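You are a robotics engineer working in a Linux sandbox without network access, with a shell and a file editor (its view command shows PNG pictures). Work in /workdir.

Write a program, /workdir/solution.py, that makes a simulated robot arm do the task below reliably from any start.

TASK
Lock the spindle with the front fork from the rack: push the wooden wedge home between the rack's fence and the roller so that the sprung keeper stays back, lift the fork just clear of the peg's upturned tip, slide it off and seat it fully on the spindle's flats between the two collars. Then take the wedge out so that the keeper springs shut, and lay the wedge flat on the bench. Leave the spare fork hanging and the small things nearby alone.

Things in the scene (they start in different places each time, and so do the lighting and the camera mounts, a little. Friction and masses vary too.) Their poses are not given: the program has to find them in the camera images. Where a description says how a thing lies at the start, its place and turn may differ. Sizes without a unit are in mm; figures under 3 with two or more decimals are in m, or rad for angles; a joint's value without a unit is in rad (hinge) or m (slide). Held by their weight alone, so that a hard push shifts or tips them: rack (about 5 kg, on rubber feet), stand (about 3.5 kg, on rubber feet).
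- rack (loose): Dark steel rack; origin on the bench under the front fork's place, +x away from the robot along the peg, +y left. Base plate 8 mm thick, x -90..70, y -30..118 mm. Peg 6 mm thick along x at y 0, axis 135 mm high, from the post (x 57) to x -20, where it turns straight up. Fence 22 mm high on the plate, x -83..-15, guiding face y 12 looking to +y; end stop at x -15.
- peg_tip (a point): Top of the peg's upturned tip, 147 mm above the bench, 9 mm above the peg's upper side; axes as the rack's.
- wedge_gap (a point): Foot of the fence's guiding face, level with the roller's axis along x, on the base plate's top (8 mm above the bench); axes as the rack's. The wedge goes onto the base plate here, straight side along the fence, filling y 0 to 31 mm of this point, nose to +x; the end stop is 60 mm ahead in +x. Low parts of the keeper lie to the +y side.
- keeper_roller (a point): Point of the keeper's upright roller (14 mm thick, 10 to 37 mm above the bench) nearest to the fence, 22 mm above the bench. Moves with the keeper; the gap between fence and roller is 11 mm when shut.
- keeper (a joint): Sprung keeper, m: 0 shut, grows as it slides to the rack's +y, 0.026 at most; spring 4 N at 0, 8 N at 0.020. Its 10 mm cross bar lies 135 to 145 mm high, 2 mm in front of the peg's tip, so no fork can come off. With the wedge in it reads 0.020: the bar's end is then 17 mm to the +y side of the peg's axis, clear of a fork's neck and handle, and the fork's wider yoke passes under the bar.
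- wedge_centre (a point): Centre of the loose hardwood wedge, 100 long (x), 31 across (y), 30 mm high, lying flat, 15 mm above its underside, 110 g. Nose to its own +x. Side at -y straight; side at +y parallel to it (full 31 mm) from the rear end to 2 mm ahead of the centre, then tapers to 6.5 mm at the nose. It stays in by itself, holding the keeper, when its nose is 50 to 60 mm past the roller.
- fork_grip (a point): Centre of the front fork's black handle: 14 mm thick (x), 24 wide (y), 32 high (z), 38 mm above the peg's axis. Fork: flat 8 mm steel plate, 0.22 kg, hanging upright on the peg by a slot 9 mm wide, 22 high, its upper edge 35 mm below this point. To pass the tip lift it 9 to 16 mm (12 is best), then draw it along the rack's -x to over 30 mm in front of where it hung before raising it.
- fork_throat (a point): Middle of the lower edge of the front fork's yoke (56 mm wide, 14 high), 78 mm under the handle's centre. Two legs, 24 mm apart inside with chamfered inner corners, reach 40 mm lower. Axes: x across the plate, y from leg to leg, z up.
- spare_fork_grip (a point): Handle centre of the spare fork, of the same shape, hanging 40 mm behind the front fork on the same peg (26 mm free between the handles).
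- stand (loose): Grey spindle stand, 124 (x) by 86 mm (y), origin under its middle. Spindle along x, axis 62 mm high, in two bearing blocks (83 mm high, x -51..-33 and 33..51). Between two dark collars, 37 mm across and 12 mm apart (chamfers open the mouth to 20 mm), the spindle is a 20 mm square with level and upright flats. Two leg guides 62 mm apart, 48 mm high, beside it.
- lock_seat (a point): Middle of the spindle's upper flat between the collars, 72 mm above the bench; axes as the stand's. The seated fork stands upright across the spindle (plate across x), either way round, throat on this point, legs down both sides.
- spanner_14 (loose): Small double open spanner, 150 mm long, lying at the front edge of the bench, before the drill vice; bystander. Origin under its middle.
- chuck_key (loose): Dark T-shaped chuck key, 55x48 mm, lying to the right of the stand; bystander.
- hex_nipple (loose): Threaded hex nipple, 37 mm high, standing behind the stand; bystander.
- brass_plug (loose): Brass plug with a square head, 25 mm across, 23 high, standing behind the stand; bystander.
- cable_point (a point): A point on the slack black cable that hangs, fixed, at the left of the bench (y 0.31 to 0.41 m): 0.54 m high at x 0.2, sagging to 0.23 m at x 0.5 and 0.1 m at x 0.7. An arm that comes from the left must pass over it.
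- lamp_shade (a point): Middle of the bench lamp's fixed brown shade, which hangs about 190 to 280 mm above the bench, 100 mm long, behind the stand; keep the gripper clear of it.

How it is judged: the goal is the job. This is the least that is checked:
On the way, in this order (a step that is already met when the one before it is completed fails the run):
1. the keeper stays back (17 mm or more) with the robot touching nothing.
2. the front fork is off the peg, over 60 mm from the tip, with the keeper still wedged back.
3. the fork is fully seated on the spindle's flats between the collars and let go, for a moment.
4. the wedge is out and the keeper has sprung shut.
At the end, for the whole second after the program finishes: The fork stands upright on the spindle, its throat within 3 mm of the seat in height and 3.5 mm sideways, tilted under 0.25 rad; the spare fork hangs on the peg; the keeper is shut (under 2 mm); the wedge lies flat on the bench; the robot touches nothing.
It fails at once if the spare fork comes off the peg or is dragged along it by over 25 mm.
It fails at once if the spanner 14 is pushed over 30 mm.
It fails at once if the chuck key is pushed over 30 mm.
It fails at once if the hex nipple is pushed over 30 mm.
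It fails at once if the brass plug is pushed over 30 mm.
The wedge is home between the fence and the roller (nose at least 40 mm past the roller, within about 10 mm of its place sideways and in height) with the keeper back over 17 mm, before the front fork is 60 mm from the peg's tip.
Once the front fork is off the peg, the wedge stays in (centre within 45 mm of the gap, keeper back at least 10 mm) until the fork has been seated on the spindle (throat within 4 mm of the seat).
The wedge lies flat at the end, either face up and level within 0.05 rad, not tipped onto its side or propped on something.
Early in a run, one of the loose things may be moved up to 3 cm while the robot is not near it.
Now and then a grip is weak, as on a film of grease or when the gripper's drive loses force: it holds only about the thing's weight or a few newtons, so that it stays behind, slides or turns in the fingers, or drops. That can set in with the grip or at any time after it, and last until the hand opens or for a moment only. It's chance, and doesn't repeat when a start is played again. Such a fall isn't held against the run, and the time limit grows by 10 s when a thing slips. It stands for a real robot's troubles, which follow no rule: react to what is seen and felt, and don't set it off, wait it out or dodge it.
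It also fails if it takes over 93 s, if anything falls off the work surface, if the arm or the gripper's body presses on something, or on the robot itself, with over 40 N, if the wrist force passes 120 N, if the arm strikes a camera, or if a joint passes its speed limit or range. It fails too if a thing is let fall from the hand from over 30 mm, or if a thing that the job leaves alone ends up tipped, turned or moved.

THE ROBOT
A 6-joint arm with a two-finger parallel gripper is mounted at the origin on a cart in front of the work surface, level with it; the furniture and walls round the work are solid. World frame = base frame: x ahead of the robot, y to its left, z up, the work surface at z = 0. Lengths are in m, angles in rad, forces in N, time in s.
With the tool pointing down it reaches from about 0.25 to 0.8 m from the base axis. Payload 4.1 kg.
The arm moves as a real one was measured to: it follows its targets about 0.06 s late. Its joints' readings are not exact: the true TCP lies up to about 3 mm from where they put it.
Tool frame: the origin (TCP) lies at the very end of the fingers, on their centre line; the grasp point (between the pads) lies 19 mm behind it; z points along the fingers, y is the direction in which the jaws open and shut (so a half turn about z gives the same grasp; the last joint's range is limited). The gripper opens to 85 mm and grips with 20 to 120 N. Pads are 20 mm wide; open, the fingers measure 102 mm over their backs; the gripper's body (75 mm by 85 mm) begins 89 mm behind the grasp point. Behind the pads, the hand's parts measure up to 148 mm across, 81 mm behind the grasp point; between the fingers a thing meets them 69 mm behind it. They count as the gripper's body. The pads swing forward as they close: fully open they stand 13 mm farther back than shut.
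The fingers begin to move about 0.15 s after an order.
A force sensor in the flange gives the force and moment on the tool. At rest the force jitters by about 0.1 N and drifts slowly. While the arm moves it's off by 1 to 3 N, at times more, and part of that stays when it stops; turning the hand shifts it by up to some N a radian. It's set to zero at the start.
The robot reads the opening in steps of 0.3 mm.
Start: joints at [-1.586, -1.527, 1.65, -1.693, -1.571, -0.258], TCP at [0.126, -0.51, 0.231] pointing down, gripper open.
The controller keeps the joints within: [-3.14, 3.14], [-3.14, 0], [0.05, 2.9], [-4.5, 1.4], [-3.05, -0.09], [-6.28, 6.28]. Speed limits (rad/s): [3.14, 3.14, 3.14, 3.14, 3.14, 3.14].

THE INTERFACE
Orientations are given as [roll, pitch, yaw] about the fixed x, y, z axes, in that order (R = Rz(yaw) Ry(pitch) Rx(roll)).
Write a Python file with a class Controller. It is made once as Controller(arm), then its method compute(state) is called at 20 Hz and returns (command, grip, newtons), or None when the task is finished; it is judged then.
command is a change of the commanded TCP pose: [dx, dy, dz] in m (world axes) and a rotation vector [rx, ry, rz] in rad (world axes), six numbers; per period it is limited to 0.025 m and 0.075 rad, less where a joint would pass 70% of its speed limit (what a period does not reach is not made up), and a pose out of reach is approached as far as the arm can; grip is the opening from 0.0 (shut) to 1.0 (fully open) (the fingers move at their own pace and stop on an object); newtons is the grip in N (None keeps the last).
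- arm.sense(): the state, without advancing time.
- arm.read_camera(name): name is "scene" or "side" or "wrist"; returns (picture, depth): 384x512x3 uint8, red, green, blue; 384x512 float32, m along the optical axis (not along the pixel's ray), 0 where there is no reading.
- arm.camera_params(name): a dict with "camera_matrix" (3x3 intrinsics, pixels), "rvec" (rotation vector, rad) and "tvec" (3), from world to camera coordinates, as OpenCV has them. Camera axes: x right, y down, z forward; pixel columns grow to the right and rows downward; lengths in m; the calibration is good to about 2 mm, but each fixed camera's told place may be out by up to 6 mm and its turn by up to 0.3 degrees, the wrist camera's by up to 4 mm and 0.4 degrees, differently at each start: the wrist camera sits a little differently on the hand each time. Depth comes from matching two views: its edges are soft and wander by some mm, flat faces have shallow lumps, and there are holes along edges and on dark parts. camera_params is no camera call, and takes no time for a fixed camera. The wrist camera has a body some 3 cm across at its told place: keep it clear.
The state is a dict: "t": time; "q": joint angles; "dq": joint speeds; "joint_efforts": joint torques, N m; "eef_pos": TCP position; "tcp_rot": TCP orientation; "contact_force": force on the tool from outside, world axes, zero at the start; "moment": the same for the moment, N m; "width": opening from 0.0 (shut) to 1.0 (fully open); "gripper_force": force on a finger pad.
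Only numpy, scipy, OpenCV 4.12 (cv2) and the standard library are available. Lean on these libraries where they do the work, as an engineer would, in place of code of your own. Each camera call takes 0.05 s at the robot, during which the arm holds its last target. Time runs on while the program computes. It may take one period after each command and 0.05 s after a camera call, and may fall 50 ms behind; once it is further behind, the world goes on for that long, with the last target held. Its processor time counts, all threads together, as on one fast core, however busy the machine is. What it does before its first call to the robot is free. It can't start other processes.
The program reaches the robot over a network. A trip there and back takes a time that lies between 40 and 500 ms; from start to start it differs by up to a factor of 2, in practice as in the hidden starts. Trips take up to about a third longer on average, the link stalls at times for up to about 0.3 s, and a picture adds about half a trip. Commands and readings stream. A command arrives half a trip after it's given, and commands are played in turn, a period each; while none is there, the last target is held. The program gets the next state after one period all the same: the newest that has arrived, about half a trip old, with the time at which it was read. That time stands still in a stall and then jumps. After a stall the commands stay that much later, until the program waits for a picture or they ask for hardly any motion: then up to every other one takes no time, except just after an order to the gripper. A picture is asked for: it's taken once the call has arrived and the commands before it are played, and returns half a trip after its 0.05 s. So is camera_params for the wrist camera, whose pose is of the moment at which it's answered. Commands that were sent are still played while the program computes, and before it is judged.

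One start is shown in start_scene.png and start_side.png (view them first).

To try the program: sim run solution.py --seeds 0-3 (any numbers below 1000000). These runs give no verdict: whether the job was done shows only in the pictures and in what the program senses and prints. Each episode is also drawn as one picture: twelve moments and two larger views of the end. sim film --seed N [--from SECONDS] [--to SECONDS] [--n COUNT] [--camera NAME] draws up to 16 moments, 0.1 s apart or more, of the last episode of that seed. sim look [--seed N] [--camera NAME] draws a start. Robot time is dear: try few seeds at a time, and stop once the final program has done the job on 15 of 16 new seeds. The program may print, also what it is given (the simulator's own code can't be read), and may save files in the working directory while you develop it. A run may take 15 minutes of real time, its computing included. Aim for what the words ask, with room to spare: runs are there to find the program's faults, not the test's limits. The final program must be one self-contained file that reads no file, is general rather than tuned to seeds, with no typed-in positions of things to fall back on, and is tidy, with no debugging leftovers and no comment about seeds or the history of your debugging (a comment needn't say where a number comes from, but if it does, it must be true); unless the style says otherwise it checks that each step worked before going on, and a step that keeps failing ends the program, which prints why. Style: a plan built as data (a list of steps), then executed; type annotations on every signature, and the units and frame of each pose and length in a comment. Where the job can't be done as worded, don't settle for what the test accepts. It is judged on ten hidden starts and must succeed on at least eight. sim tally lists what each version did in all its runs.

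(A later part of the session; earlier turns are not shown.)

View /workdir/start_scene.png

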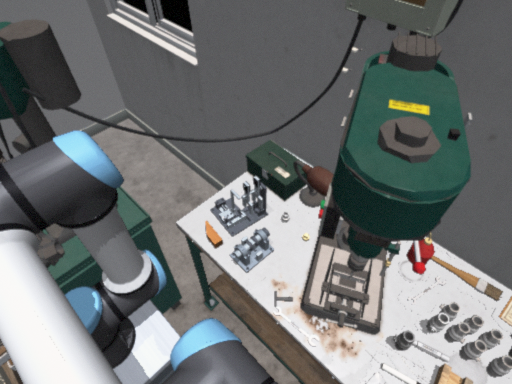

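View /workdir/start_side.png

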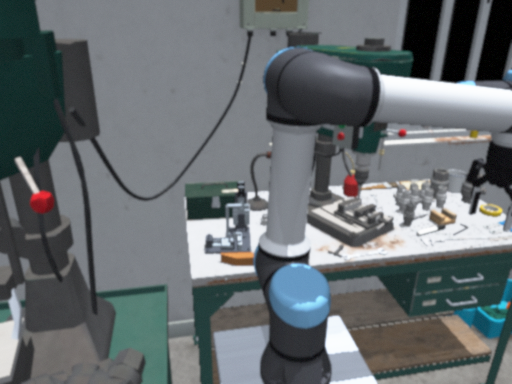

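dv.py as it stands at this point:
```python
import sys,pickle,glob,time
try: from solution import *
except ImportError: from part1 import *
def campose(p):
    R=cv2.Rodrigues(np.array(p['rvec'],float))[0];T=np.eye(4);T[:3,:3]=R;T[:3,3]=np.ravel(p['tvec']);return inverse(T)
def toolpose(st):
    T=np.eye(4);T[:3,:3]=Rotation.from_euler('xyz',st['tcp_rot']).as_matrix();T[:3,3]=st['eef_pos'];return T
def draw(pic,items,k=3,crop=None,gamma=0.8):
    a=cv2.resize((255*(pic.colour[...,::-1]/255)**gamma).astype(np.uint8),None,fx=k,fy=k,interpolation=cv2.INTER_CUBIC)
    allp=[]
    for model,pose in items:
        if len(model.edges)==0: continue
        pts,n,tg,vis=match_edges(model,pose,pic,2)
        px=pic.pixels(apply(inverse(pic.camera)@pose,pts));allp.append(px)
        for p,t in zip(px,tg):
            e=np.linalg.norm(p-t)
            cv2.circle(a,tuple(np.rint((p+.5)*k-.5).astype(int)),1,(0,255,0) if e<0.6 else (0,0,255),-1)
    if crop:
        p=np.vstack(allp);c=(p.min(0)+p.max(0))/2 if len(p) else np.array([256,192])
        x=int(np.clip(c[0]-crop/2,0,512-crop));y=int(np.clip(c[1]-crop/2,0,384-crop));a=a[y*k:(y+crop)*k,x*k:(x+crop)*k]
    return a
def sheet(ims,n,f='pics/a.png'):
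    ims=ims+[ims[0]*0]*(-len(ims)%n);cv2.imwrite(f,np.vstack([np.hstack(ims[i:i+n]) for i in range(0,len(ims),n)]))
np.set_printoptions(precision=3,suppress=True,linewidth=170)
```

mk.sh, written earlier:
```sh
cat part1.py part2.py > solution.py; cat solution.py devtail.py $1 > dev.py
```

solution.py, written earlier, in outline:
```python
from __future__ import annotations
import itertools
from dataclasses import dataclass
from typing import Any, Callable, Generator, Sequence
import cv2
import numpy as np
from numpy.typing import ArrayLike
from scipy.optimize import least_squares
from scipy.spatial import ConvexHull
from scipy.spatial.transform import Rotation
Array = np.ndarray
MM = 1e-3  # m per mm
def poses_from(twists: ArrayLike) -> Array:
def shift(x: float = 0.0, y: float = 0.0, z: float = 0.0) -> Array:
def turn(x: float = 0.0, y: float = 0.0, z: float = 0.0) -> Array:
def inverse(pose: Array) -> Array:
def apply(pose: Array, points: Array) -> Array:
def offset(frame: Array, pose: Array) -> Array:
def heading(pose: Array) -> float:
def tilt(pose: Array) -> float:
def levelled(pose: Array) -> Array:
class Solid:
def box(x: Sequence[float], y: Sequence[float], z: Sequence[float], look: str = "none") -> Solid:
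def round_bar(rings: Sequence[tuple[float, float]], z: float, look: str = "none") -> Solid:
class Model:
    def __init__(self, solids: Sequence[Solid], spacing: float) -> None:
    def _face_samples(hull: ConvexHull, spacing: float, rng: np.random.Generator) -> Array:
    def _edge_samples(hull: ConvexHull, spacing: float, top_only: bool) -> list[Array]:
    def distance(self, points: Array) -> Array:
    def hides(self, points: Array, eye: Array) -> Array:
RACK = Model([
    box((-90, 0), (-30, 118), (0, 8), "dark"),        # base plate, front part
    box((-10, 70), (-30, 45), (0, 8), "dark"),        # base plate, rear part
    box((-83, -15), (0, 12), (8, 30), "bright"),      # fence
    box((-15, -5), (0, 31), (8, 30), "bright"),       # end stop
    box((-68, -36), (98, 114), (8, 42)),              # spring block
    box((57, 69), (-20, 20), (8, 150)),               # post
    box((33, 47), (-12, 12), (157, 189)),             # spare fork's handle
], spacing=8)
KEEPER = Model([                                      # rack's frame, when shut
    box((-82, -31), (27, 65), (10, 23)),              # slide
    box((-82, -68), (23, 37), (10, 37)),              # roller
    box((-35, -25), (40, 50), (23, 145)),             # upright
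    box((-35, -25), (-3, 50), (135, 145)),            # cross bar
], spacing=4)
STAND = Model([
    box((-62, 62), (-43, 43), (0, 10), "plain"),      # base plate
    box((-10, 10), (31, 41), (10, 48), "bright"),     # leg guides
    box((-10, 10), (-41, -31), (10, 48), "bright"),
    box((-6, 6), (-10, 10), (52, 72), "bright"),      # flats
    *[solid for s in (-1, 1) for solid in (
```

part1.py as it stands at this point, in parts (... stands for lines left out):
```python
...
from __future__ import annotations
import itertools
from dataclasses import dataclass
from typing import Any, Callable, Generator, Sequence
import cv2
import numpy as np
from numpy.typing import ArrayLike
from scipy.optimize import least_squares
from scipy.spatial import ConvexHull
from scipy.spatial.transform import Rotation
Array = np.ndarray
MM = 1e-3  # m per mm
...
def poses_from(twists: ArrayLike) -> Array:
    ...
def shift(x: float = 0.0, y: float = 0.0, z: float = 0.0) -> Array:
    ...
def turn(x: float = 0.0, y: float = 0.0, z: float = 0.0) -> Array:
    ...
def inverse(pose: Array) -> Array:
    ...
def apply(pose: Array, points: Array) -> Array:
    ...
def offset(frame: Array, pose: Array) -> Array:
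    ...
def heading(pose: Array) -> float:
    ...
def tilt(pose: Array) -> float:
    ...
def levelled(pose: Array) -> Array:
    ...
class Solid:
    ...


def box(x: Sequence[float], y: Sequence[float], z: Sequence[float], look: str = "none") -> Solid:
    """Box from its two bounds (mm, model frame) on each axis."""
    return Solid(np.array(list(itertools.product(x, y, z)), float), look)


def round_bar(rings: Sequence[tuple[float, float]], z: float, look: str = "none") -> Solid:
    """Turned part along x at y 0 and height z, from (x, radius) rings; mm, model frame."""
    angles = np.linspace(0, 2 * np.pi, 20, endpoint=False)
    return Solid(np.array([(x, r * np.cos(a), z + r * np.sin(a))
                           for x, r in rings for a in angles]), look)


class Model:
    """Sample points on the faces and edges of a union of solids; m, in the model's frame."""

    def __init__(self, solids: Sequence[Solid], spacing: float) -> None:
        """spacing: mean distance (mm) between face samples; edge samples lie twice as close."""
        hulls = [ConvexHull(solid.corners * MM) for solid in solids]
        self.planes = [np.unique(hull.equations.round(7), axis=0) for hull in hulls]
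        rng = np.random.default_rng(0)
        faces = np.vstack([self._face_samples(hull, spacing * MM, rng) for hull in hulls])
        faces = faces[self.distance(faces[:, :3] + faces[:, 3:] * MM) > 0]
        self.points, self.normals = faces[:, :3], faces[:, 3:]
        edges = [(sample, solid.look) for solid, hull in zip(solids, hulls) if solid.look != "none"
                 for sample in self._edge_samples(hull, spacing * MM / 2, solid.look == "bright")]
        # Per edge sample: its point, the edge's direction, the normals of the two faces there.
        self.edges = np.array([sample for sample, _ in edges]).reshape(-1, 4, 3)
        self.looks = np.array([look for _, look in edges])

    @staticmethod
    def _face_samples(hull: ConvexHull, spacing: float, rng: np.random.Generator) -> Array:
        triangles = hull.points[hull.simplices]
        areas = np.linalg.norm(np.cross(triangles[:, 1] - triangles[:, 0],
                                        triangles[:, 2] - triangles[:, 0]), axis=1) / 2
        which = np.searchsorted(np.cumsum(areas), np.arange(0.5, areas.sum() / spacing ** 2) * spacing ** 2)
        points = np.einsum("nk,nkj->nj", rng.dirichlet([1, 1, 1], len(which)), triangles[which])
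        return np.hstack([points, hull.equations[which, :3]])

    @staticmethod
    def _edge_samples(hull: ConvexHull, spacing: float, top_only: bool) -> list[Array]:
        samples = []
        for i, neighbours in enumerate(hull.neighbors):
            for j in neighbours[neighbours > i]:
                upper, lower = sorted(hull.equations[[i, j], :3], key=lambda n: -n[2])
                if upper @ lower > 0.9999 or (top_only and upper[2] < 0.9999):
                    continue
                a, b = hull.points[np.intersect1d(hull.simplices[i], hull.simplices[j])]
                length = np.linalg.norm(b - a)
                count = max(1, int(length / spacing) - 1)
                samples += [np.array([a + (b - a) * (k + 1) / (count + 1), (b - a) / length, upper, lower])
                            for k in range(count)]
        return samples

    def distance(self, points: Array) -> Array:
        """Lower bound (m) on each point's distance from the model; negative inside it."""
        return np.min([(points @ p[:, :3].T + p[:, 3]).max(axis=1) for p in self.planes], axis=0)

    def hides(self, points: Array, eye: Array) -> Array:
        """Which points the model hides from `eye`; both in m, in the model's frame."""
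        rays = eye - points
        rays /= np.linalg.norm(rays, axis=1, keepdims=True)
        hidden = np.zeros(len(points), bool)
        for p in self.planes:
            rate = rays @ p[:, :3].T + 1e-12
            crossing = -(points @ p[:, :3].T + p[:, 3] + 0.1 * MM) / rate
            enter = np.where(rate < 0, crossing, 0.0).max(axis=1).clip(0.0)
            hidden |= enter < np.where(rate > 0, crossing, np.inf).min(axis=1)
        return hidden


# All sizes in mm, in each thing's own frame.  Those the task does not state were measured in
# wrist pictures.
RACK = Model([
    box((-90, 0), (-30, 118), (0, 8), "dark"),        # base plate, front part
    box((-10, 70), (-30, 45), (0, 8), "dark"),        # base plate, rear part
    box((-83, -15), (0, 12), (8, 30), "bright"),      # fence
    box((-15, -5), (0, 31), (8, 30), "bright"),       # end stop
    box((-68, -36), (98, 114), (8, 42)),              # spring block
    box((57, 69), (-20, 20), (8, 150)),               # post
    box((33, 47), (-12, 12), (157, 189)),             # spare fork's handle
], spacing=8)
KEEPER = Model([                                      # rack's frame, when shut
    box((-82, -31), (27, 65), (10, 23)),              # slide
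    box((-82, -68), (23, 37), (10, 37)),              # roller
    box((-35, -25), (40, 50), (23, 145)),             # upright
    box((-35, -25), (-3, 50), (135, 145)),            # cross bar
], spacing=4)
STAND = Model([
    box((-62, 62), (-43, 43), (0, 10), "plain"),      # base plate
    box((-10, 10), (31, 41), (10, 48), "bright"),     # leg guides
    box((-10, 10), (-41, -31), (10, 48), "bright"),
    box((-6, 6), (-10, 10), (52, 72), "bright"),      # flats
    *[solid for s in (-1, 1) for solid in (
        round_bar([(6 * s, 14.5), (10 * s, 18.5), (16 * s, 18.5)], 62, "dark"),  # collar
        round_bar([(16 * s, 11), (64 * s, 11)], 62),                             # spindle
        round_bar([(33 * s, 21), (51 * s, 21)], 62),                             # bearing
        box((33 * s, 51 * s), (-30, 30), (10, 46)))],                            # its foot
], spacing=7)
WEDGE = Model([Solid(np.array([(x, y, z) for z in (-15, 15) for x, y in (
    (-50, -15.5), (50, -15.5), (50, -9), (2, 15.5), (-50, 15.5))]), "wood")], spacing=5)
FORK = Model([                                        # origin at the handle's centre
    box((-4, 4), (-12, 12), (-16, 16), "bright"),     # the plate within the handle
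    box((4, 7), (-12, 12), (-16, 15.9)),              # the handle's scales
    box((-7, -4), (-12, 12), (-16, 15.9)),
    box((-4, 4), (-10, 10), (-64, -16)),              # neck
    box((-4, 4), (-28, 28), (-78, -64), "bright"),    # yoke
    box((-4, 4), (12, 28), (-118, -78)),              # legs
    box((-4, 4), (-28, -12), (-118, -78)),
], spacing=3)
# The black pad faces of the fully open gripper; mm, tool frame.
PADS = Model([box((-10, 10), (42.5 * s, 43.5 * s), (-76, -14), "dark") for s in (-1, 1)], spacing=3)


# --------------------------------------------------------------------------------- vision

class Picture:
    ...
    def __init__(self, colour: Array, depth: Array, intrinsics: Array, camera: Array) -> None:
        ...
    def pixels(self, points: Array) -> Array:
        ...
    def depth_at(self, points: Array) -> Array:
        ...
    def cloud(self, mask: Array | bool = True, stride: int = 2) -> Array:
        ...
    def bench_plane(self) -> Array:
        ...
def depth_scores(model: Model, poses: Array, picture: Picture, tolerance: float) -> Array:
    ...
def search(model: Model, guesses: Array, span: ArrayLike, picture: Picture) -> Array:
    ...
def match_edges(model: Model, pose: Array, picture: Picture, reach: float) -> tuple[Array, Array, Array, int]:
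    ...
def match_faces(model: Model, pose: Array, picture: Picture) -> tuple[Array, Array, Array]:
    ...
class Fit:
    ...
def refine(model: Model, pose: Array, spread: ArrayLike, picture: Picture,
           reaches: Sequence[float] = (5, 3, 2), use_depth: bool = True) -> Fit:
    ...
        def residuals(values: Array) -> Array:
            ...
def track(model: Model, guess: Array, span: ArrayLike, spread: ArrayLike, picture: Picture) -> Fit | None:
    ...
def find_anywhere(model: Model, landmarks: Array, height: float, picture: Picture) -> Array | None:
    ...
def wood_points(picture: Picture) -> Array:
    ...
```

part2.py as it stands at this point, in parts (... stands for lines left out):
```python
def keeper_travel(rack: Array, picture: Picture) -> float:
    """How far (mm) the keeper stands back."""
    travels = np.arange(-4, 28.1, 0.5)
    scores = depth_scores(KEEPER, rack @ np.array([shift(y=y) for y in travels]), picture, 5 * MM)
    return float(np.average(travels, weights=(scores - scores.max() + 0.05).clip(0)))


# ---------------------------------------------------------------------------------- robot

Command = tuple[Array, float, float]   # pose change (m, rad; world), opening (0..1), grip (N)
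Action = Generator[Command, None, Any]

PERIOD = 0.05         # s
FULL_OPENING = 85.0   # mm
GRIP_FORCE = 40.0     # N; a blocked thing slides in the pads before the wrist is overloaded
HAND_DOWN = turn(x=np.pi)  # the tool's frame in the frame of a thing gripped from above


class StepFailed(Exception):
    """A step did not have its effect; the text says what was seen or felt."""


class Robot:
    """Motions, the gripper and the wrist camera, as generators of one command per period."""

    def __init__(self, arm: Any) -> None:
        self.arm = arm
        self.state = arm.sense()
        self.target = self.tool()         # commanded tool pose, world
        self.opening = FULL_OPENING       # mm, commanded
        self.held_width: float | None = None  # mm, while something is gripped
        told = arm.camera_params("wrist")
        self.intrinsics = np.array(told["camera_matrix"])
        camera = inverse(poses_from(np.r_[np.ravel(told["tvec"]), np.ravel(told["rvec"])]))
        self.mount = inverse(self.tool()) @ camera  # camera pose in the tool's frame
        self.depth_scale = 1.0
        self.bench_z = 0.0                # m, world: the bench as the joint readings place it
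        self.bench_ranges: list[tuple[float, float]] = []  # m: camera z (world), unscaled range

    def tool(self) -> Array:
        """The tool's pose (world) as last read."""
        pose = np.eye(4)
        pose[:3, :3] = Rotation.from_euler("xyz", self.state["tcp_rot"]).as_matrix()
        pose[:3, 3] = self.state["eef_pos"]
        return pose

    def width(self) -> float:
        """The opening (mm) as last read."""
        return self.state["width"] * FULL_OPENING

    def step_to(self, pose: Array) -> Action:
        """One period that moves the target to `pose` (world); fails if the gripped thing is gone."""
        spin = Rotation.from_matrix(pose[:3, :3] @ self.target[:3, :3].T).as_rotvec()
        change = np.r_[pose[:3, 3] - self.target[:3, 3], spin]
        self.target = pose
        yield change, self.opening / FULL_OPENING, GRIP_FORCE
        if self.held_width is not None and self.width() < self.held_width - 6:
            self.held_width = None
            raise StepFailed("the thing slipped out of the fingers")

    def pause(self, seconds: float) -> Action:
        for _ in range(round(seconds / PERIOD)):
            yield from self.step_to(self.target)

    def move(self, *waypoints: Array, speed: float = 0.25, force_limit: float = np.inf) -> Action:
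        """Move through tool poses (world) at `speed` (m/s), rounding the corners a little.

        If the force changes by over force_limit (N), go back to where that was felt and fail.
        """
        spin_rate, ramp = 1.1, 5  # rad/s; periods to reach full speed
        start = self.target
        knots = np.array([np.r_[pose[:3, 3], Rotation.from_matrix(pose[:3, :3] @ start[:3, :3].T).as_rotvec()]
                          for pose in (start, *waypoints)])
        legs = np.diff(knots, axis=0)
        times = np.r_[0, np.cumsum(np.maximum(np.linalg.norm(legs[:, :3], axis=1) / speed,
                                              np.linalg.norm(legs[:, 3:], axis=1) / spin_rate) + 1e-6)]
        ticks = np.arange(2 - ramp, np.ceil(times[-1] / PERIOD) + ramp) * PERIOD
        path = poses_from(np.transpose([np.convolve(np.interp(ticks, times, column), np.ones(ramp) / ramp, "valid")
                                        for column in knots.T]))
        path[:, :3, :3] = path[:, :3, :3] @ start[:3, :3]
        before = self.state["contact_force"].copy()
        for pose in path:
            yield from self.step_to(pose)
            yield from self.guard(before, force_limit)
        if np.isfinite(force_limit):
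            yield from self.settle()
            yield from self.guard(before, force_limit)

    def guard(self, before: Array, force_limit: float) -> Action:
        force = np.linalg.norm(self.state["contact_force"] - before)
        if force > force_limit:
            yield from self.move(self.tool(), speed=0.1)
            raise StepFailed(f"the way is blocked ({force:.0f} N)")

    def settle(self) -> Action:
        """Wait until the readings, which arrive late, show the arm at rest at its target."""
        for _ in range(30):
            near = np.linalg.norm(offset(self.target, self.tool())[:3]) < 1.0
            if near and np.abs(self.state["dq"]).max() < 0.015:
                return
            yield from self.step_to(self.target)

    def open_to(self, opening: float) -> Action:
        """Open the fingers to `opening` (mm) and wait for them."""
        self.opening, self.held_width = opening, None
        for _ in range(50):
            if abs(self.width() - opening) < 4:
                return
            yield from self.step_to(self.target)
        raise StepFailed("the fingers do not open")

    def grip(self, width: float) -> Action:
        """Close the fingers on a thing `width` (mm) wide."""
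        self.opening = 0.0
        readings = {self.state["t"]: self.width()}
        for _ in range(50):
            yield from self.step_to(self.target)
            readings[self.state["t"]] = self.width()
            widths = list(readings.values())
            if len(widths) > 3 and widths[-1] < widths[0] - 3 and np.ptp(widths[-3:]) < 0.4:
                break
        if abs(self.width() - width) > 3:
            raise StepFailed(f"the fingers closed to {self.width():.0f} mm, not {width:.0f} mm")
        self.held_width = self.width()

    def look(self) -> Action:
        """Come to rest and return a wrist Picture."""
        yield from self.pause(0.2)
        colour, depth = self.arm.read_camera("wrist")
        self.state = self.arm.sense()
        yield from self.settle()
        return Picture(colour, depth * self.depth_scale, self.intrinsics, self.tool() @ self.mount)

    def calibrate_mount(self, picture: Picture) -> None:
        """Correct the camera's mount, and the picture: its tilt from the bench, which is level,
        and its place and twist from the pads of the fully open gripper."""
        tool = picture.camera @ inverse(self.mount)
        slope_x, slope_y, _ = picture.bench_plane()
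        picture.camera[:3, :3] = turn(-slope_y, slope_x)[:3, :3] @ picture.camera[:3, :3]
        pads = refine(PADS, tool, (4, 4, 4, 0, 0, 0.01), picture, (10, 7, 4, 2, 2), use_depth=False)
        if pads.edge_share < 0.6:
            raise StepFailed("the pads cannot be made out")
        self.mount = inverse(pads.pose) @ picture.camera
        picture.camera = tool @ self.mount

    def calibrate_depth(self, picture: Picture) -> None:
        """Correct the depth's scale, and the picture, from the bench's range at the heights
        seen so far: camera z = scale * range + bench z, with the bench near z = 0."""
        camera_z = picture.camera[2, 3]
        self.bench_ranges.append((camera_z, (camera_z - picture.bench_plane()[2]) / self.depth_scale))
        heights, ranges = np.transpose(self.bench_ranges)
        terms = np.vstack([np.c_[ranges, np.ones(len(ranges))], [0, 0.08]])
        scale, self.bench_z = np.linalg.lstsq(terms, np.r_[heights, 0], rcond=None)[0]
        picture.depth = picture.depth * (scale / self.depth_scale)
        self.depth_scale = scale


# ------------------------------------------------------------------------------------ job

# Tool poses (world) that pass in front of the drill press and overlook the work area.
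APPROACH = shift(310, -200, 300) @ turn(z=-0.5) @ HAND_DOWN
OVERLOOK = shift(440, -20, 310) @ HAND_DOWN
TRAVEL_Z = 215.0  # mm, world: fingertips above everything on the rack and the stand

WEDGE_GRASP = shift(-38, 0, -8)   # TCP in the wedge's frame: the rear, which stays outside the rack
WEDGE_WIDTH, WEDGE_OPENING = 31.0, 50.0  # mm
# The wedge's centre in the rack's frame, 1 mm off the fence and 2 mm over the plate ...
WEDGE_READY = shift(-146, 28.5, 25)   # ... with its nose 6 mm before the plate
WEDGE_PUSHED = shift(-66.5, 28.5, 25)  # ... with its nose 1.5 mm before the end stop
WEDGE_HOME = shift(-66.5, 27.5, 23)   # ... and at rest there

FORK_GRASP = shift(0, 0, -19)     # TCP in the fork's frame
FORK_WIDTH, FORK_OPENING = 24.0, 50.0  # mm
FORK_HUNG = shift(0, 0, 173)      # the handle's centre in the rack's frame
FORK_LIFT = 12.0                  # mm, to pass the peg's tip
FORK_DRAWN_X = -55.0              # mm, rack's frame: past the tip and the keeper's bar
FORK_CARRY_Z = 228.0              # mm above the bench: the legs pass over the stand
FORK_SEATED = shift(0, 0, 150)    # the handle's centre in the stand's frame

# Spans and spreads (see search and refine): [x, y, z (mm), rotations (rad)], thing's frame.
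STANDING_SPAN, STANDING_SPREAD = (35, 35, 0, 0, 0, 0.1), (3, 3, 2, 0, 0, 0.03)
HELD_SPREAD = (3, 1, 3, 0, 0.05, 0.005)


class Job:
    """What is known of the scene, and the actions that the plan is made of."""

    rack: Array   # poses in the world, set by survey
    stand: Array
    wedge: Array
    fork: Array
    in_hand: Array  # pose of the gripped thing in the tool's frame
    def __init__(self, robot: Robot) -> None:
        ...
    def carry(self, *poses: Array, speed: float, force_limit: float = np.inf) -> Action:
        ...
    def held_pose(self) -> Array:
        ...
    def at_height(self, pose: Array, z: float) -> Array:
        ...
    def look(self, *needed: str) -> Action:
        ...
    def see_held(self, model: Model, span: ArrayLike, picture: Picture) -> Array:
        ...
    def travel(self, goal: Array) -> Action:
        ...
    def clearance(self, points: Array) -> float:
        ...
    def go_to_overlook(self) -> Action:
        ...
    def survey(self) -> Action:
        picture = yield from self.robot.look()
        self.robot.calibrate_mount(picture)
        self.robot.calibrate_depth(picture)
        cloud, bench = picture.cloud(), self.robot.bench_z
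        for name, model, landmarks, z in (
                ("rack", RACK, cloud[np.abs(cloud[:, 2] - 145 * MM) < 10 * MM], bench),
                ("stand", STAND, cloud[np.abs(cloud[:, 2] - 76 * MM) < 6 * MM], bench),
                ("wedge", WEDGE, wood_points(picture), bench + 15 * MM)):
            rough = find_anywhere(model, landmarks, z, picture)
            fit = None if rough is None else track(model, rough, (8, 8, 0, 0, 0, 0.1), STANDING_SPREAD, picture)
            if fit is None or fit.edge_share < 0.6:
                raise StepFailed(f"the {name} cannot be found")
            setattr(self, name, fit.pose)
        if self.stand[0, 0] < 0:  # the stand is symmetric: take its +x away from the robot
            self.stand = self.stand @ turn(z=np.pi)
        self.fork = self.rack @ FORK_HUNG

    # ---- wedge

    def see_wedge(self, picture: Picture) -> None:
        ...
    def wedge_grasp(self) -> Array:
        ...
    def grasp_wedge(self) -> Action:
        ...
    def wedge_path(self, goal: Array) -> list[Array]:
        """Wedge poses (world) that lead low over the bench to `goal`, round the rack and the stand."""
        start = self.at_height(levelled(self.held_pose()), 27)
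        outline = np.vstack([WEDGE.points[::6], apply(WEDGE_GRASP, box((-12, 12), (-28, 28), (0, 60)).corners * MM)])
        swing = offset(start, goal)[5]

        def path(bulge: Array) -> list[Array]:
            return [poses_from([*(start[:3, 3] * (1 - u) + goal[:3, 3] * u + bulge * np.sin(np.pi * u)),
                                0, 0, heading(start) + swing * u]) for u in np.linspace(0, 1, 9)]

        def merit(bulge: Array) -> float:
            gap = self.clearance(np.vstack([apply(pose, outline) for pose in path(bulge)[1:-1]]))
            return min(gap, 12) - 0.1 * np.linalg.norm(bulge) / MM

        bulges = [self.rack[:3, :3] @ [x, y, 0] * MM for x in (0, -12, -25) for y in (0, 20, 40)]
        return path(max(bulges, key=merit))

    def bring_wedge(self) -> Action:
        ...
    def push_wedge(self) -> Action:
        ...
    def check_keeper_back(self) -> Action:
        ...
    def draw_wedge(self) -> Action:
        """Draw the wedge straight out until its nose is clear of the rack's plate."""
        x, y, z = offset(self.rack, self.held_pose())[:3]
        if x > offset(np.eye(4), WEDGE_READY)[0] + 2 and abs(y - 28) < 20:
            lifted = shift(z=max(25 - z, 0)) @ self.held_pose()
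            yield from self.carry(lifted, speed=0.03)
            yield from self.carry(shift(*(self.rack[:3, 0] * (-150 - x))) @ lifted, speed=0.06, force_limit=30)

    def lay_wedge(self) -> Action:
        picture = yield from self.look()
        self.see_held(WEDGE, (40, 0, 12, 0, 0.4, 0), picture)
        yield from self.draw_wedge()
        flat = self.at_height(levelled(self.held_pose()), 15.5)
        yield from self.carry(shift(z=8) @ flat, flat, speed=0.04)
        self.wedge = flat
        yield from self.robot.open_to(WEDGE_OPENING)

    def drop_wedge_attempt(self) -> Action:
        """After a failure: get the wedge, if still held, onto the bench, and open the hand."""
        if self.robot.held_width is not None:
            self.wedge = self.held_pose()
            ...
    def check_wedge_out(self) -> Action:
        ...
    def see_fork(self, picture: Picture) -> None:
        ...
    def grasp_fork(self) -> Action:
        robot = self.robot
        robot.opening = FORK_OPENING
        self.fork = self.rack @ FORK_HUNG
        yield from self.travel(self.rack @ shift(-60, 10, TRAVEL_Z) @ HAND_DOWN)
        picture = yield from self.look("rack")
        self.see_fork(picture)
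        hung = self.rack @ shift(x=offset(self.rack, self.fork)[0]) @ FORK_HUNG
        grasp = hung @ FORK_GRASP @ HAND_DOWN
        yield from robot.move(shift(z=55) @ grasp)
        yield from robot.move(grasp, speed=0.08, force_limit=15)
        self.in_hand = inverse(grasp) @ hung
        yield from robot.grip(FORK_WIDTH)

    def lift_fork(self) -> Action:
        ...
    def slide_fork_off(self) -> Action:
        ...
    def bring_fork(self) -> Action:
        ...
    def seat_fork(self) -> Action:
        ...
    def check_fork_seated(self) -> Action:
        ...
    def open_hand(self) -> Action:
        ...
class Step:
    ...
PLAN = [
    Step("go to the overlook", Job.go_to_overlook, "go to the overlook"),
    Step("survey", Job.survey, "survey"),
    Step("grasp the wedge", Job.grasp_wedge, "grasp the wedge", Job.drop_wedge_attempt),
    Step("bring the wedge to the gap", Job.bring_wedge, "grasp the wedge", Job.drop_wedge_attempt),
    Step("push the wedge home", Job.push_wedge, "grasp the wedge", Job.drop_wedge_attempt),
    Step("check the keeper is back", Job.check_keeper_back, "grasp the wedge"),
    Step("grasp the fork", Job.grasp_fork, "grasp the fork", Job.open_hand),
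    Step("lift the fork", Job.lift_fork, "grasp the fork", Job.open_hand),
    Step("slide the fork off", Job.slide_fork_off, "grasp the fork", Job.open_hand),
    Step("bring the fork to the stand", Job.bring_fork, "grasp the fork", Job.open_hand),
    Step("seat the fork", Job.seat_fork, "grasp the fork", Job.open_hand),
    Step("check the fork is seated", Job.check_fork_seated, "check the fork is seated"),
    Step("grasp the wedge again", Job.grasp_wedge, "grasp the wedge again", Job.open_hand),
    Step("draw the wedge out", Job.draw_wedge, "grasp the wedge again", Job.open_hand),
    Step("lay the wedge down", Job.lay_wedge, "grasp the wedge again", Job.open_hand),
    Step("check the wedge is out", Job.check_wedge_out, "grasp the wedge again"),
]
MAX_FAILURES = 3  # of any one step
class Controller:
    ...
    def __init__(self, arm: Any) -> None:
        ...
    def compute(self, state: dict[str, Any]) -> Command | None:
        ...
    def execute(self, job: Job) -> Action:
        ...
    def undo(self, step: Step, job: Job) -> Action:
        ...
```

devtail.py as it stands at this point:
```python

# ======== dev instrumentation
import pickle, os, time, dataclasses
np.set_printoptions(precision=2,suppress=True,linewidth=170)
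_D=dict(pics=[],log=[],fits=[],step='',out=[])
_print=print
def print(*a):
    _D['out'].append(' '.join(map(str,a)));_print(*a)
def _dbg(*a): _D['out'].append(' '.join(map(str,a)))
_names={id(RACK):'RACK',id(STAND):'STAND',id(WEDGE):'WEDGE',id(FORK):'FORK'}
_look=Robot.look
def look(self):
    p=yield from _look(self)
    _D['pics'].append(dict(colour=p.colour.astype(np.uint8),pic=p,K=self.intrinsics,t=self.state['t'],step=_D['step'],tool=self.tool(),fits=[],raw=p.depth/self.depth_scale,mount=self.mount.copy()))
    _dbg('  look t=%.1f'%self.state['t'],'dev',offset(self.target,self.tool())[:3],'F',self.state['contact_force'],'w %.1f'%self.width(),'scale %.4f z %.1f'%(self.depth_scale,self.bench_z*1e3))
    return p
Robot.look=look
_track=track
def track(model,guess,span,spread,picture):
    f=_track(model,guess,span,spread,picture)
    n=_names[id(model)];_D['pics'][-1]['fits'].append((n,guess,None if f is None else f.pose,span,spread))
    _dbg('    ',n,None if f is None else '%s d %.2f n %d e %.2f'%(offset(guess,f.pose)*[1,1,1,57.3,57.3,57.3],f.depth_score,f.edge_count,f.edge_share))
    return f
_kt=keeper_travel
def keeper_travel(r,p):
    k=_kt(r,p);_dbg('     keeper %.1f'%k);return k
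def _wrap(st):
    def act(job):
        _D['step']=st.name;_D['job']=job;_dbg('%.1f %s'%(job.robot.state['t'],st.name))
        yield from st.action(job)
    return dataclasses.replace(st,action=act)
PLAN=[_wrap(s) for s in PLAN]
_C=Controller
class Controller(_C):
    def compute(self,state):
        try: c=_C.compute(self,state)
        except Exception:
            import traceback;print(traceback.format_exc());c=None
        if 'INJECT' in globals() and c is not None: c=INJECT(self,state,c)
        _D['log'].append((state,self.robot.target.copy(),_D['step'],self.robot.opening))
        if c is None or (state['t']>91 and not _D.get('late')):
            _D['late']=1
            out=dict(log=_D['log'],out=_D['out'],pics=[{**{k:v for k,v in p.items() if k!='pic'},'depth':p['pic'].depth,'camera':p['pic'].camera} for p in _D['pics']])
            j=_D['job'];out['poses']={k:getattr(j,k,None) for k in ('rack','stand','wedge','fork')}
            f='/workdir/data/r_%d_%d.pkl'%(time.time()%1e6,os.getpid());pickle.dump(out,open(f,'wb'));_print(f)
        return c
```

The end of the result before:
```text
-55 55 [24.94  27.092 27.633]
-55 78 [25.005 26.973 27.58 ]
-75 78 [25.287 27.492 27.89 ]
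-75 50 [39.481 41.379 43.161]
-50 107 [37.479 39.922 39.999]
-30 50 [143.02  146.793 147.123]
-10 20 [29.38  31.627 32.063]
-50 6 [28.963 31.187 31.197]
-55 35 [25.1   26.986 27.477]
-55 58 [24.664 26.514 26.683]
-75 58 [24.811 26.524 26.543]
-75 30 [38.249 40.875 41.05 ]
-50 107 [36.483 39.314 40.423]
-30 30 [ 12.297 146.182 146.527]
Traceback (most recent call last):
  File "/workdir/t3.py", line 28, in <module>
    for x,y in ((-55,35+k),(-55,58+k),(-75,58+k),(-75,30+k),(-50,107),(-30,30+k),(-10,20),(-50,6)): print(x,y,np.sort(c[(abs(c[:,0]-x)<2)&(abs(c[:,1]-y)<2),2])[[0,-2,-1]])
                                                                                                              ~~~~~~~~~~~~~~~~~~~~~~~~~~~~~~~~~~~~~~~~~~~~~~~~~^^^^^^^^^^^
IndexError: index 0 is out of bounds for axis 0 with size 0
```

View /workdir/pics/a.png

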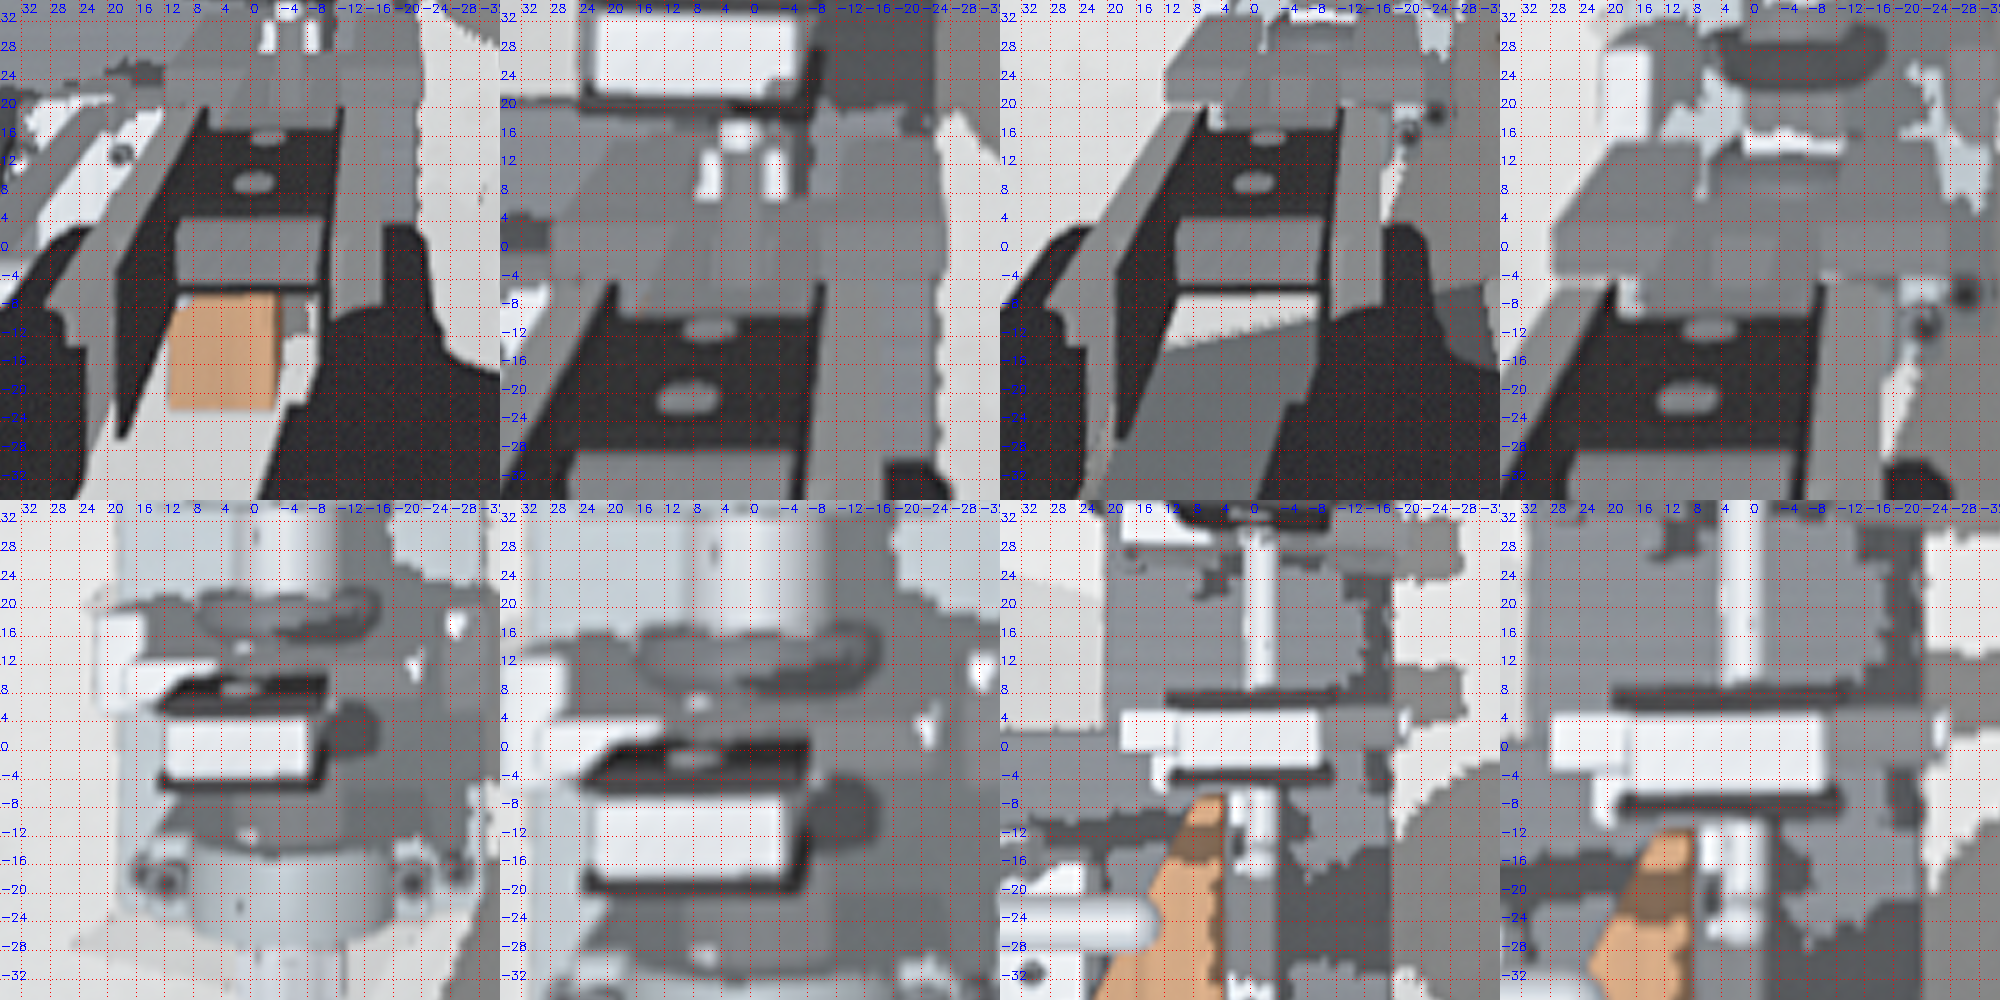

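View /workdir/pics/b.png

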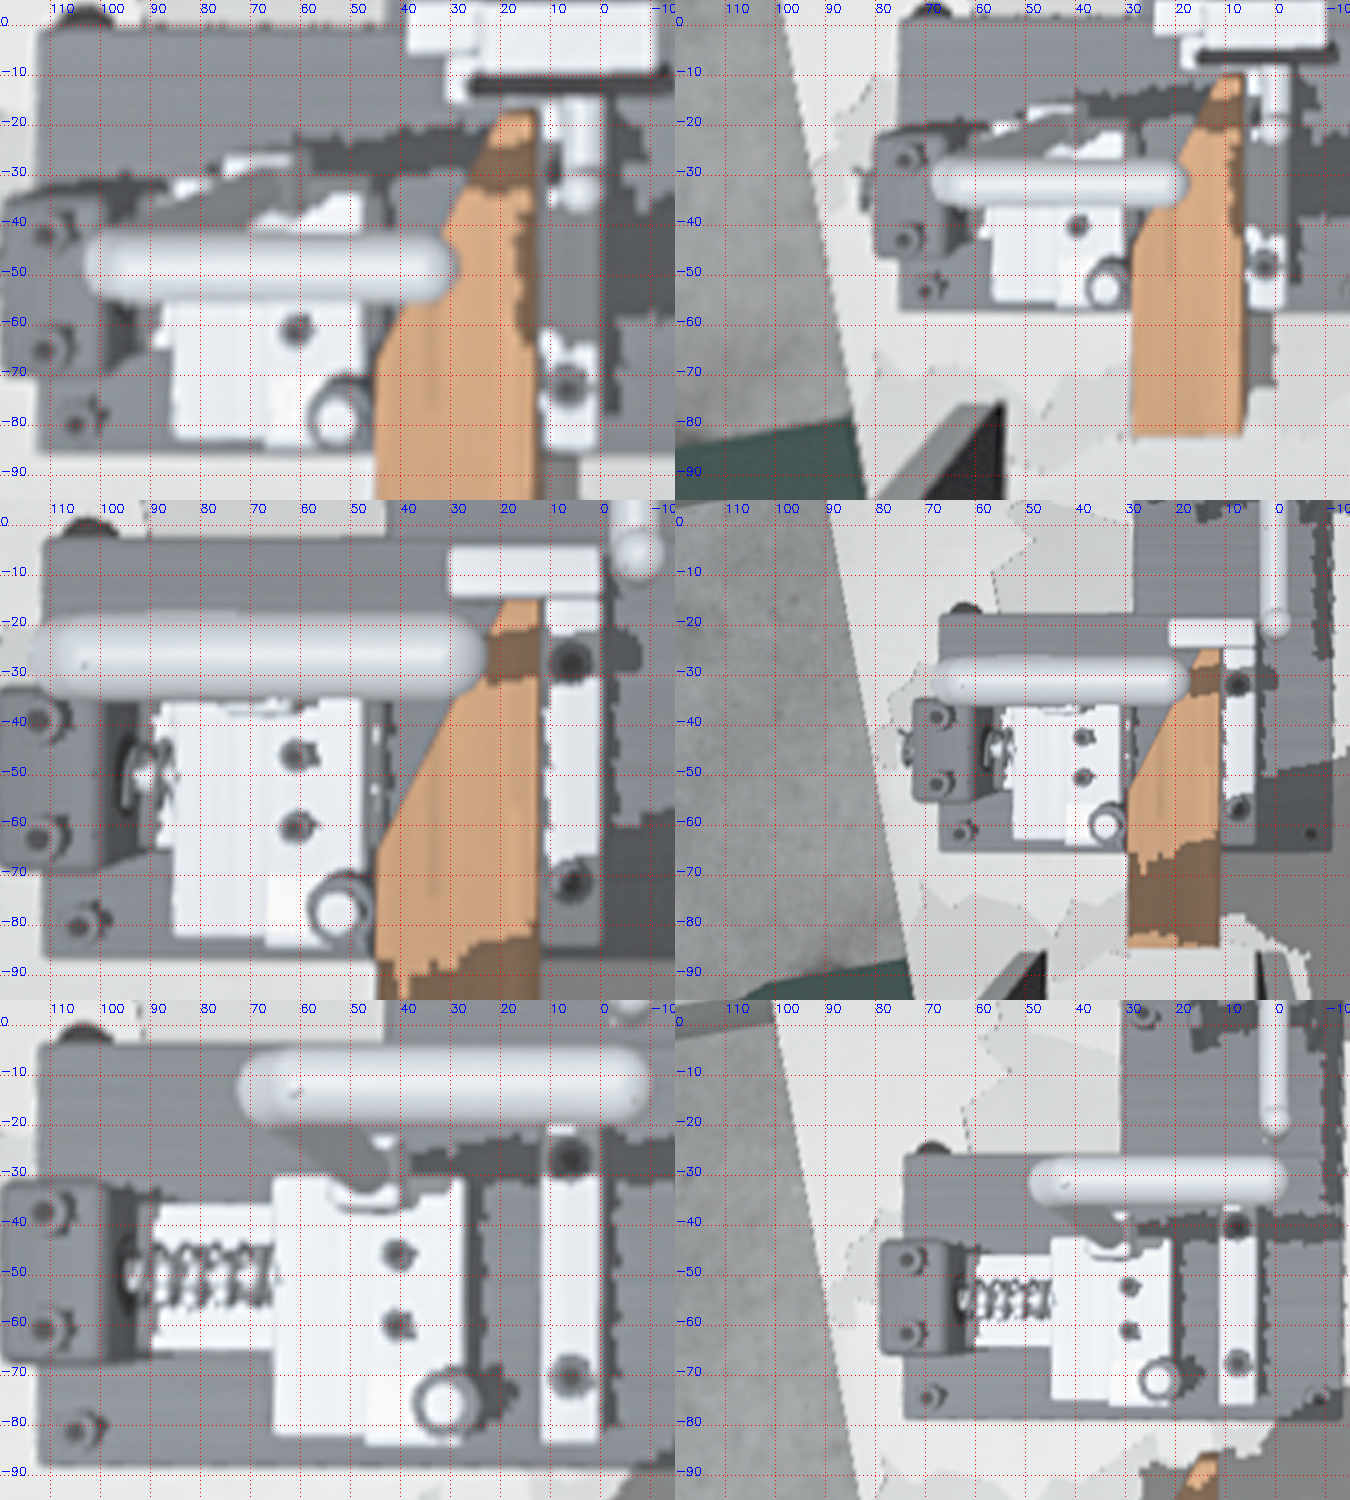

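```bash
cd /workdir; python3 - <<'E'
s=open('part1.py').read()
def rep(a,b):
    global s
    assert a in s,a
    s=s.replace(a,b)
rep('''        self.edges = np.array([sample for sample, _ in edges]).reshape(-1, 4, 3)
        self.looks = np.array([look for _, look in edges])
''','''        samples = np.array([sample for sample, _ in edges])
        beside = 0.3 * MM * (samples[:, 2] - samples[:, 3])
        free = (self.distance(samples[:, 0] + beside) > 0) & (self.distance(samples[:, 0] - beside) > 0)
        self.edges = samples[free]  # without the seams between solids
        self.looks = np.array([look for _, look in edges])[free]
''')
rep('''def round_bar(''','''def prism(outline: Sequence[tuple[float, float]], axis: int, half_length: float, look: str) -> Solid:
    """An outline (mm, the model frame's two other axes) drawn out both ways along `axis`."""
    return Solid(np.vstack([np.insert(np.array(outline, float), axis, end, axis=1)
                            for end in (-half_length, half_length)]), look)


def round_bar(''')
rep("(98, 114), (8, 42))","(98, 114), (8, 39))")
rep('''    box((-82, -31), (27, 65), (10, 23)),              # slide
    box((-82, -68), (23, 37), (10, 37)),              # roller
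    box((-35, -25), (40, 50), (23, 145)),             # upright
    box((-35, -25), (-3, 50), (135, 145)),            # cross bar
''','''    box((-82, -31), (27, 65), (10, 25), "bright"),    # slide
    box((-82, -68), (23, 37), (10, 38)),              # roller
    box((-36, -26), (39, 49), (25, 140)),             # upright
    box((-36, -26), (-3, 49), (135, 145)),            # cross bar
''')
a=s.index("WEDGE = Model(");b=s.index("# The black pad faces")
s=s[:a]+'''WEDGE = Model([prism([(-50, -15.5), (50, -15.5), (50, -9), (2, 15.5), (-50, 15.5)], 2, 15, "wood")], spacing=5)
FORK = Model([                                        # origin at the handle's centre
    box((-7, 7), (-12, 12), (-16, 16), "dark"),       # handle
    box((-4, 4), (-10, 10), (-64, 17), "bright"),     # neck, whose end shows in the handle
    box((-4, 4), (-28, 28), (-78, -64), "plain"),     # yoke
    *[prism([(12 * s, -78), (28 * s, -78), (28 * s, -118), (16 * s, -118), (12 * s, -112)], 0, 4, "plain")
      for s in (-1, 1)],                              # legs
], spacing=3)
'''+s[b:]
open('part1.py','w').write(s)
s=open('part2.py').read()
rep('''    travels = np.arange(-4, 28.1, 0.5)
    scores = depth_scores(KEEPER, rack @ np.array([shift(y=y) for y in travels]), picture, 5 * MM)
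    return float(np.average(travels, weights=(scores - scores.max() + 0.05).clip(0)))
''','''    rough = search(KEEPER, rack @ shift(y=12), (0, 14, 0, 0, 0, 0), picture)
    return float(offset(rack, refine(KEEPER, rough, (0, 4, 0, 0, 0, 0), picture).pose)[1])
''')
rep("[:3]) < 1.0","[:3]) < 2.5  # mm; a load deflects it")
rep('''        if abs(self.width() - width) > 3:''','''        if abs(self.width() + PAD_GIVE - width) > 3:''')
rep('''GRIP_FORCE = 40.0 ''','''PAD_GIVE = 2.0        # mm by which the opening reads less than the gripped thing's width
GRIP_FORCE = 40.0 ''')
rep('''        self.fork = self.rack @ FORK_HUNG

''','''        self.fork = self.rack @ FORK_HUNG
        level = (np.abs(cloud[:, 2] - bench) < 2 * MM) & (np.linalg.norm(cloud - self.rack[:3, 3], axis=1) < 0.3)
        self.bench_edges = ConvexHull(cloud[level, :2]).equations

''')
rep('''    in_hand: Array  # pose''','''    bench_edges: Array  # lines a x + b y + c = 0 (m, world) round the bench top, negative inside
    in_hand: Array  # pose''')
rep('''    def lay_wedge(self) -> Action:
        picture = yield from self.look()
        self.see_held(WEDGE, (40, 0, 12, 0, 0.4, 0), picture)
        yield from self.draw_wedge()
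        flat = self.at_height(levelled(self.held_pose()), 15.5)
        yield from self.carry(shift(z=8) @ flat, flat, speed=0.04)
        self.wedge = flat
''','''    def resting_place(self) -> Array:
        """A pose (world) before the rack where the wedge lies clear of things and of the bench's edge."""
        def merit(place: tuple[float, float, float]) -> float:
            x, y, yaw = place
            points = apply(self.rack @ shift(x, y, 15) @ turn(z=yaw), WEDGE_WITH_FINGERS)
            margin = -(points[:, :2] @ self.bench_edges[:, :2].T + self.bench_edges[:, 2]).max() / MM
            return min(self.clearance(points), margin, 10) - 2 * yaw - 0.03 * np.hypot(x + 150, y - 28)

        x, y, yaw = max(itertools.product((-152, -145, -138, -130), (28, 48, 68), (0, 0.4, 0.8, 1.1)), key=merit)
        return self.rack @ shift(x, y, 15) @ turn(z=yaw)

    def lay_wedge(self) -> Action:
        picture = yield from self.look()
        self.see_held(WEDGE, (40, 0, 12, 0, 0.4, 0), picture)
        yield from self.draw_wedge()
        self.wedge = self.resting_place()
        yield from self.carry(*self.wedge_path(shift(z=10) @ self.wedge), speed=0.1)
        yield from self.carry(self.wedge, speed=0.04, force_limit=25)
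''')
rep('''        outline = np.vstack([WEDGE.points[::6], apply(WEDGE_GRASP, box((-12, 12), (-28, 28), (0, 60)).corners * MM)])
''','')
rep("apply(pose, outline)","apply(pose, WEDGE_WITH_FINGERS)")
rep('''WEDGE_WIDTH, WEDGE_OPENING''','''WEDGE_WITH_FINGERS = np.vstack([  # points (m, wedge's frame) that must stay clear of things
    WEDGE.edges[::5, 0], apply(WEDGE_GRASP, box((-12, 12), (-32, 32), (0, 60)).corners * MM)])
WEDGE_WIDTH, WEDGE_OPENING''')
open('part2.py','w').write(s)
E
sh mk.sh; cat > re.py_ <<'E'
E
rm re.py_; cat > refit.py <<'E'
from dv import *
import solution as S
ims=[]
for f in sorted(glob.glob('data/r_*'))[int(sys.argv[2]) if len(sys.argv)>2 else 0:]:
  o=pickle.load(open(f,'rb'));print(f)
  for p in o['pics']:
    pic=Picture(p['colour'],p['depth'],p['K'],p['camera'])
    for n,g,q,span,spread in p['fits']:
        if n==sys.argv[1]:
            r=track(getattr(S,n),g,span,spread,pic)
            print('%5.1f %-28s'%(p['t'],p['step']),None if r is None else '%s d %.2f n %d e %.2f'%(offset(g,r.pose)*[1,1,1,57.3,57.3,57.3],r.depth_score,r.edge_count,r.edge_share),offset(p['tool'],r.pose)[:3] if r else '')
            if r: ims.append(draw(pic,[(getattr(S,n),r.pose)],4,120))
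        if sys.argv[1]=='KEEPER' and n=='RACK' and q is not None and ('check' in p['step'] or 'fork' in p['step'] or 'again' in p['step']): print(p['step'],round(keeper_travel(q,pic),1))
if ims: sheet(ims[-24:],4)
E
python3 refit.py KEEPER; python3 refit.py FORK
```

View /workdir/pics/a.png

```text
data/r_222055_1496.pkl
check the keeper is back 20.1
check the keeper is back 20.4
grasp the fork 20.3
lift the fork 21.3
bring the fork to the stand 21.0
check the fork is seated 21.1
grasp the wedge again 20.3
check the wedge is out 0.2
data/r_222055_1496.pkl
 31.7 grasp the fork               [ 1.558 -0.11  -0.741  0.204  0.316  0.109] d 0.33 n 139 e 0.90 [61.56  10.109 42.742]
 35.1 lift the fork                [0.545 0.114 0.079 0.024 0.698 1.682] d 0.66 n 167 e 0.70 [  0.545  -0.114 -19.079]
 39.0 bring the fork to the stand  [-0.024  1.824 -0.667  0.     0.237  0.845] d 0.71 n 174 e 0.72 [  0.425  -0.243 -18.755]
 42.7 check the fork is seated     [-0.055  2.074 -0.863 -0.035  1.265  1.836] d 0.43 n 178 e 0.76 [29.949 -2.084 65.881]
```

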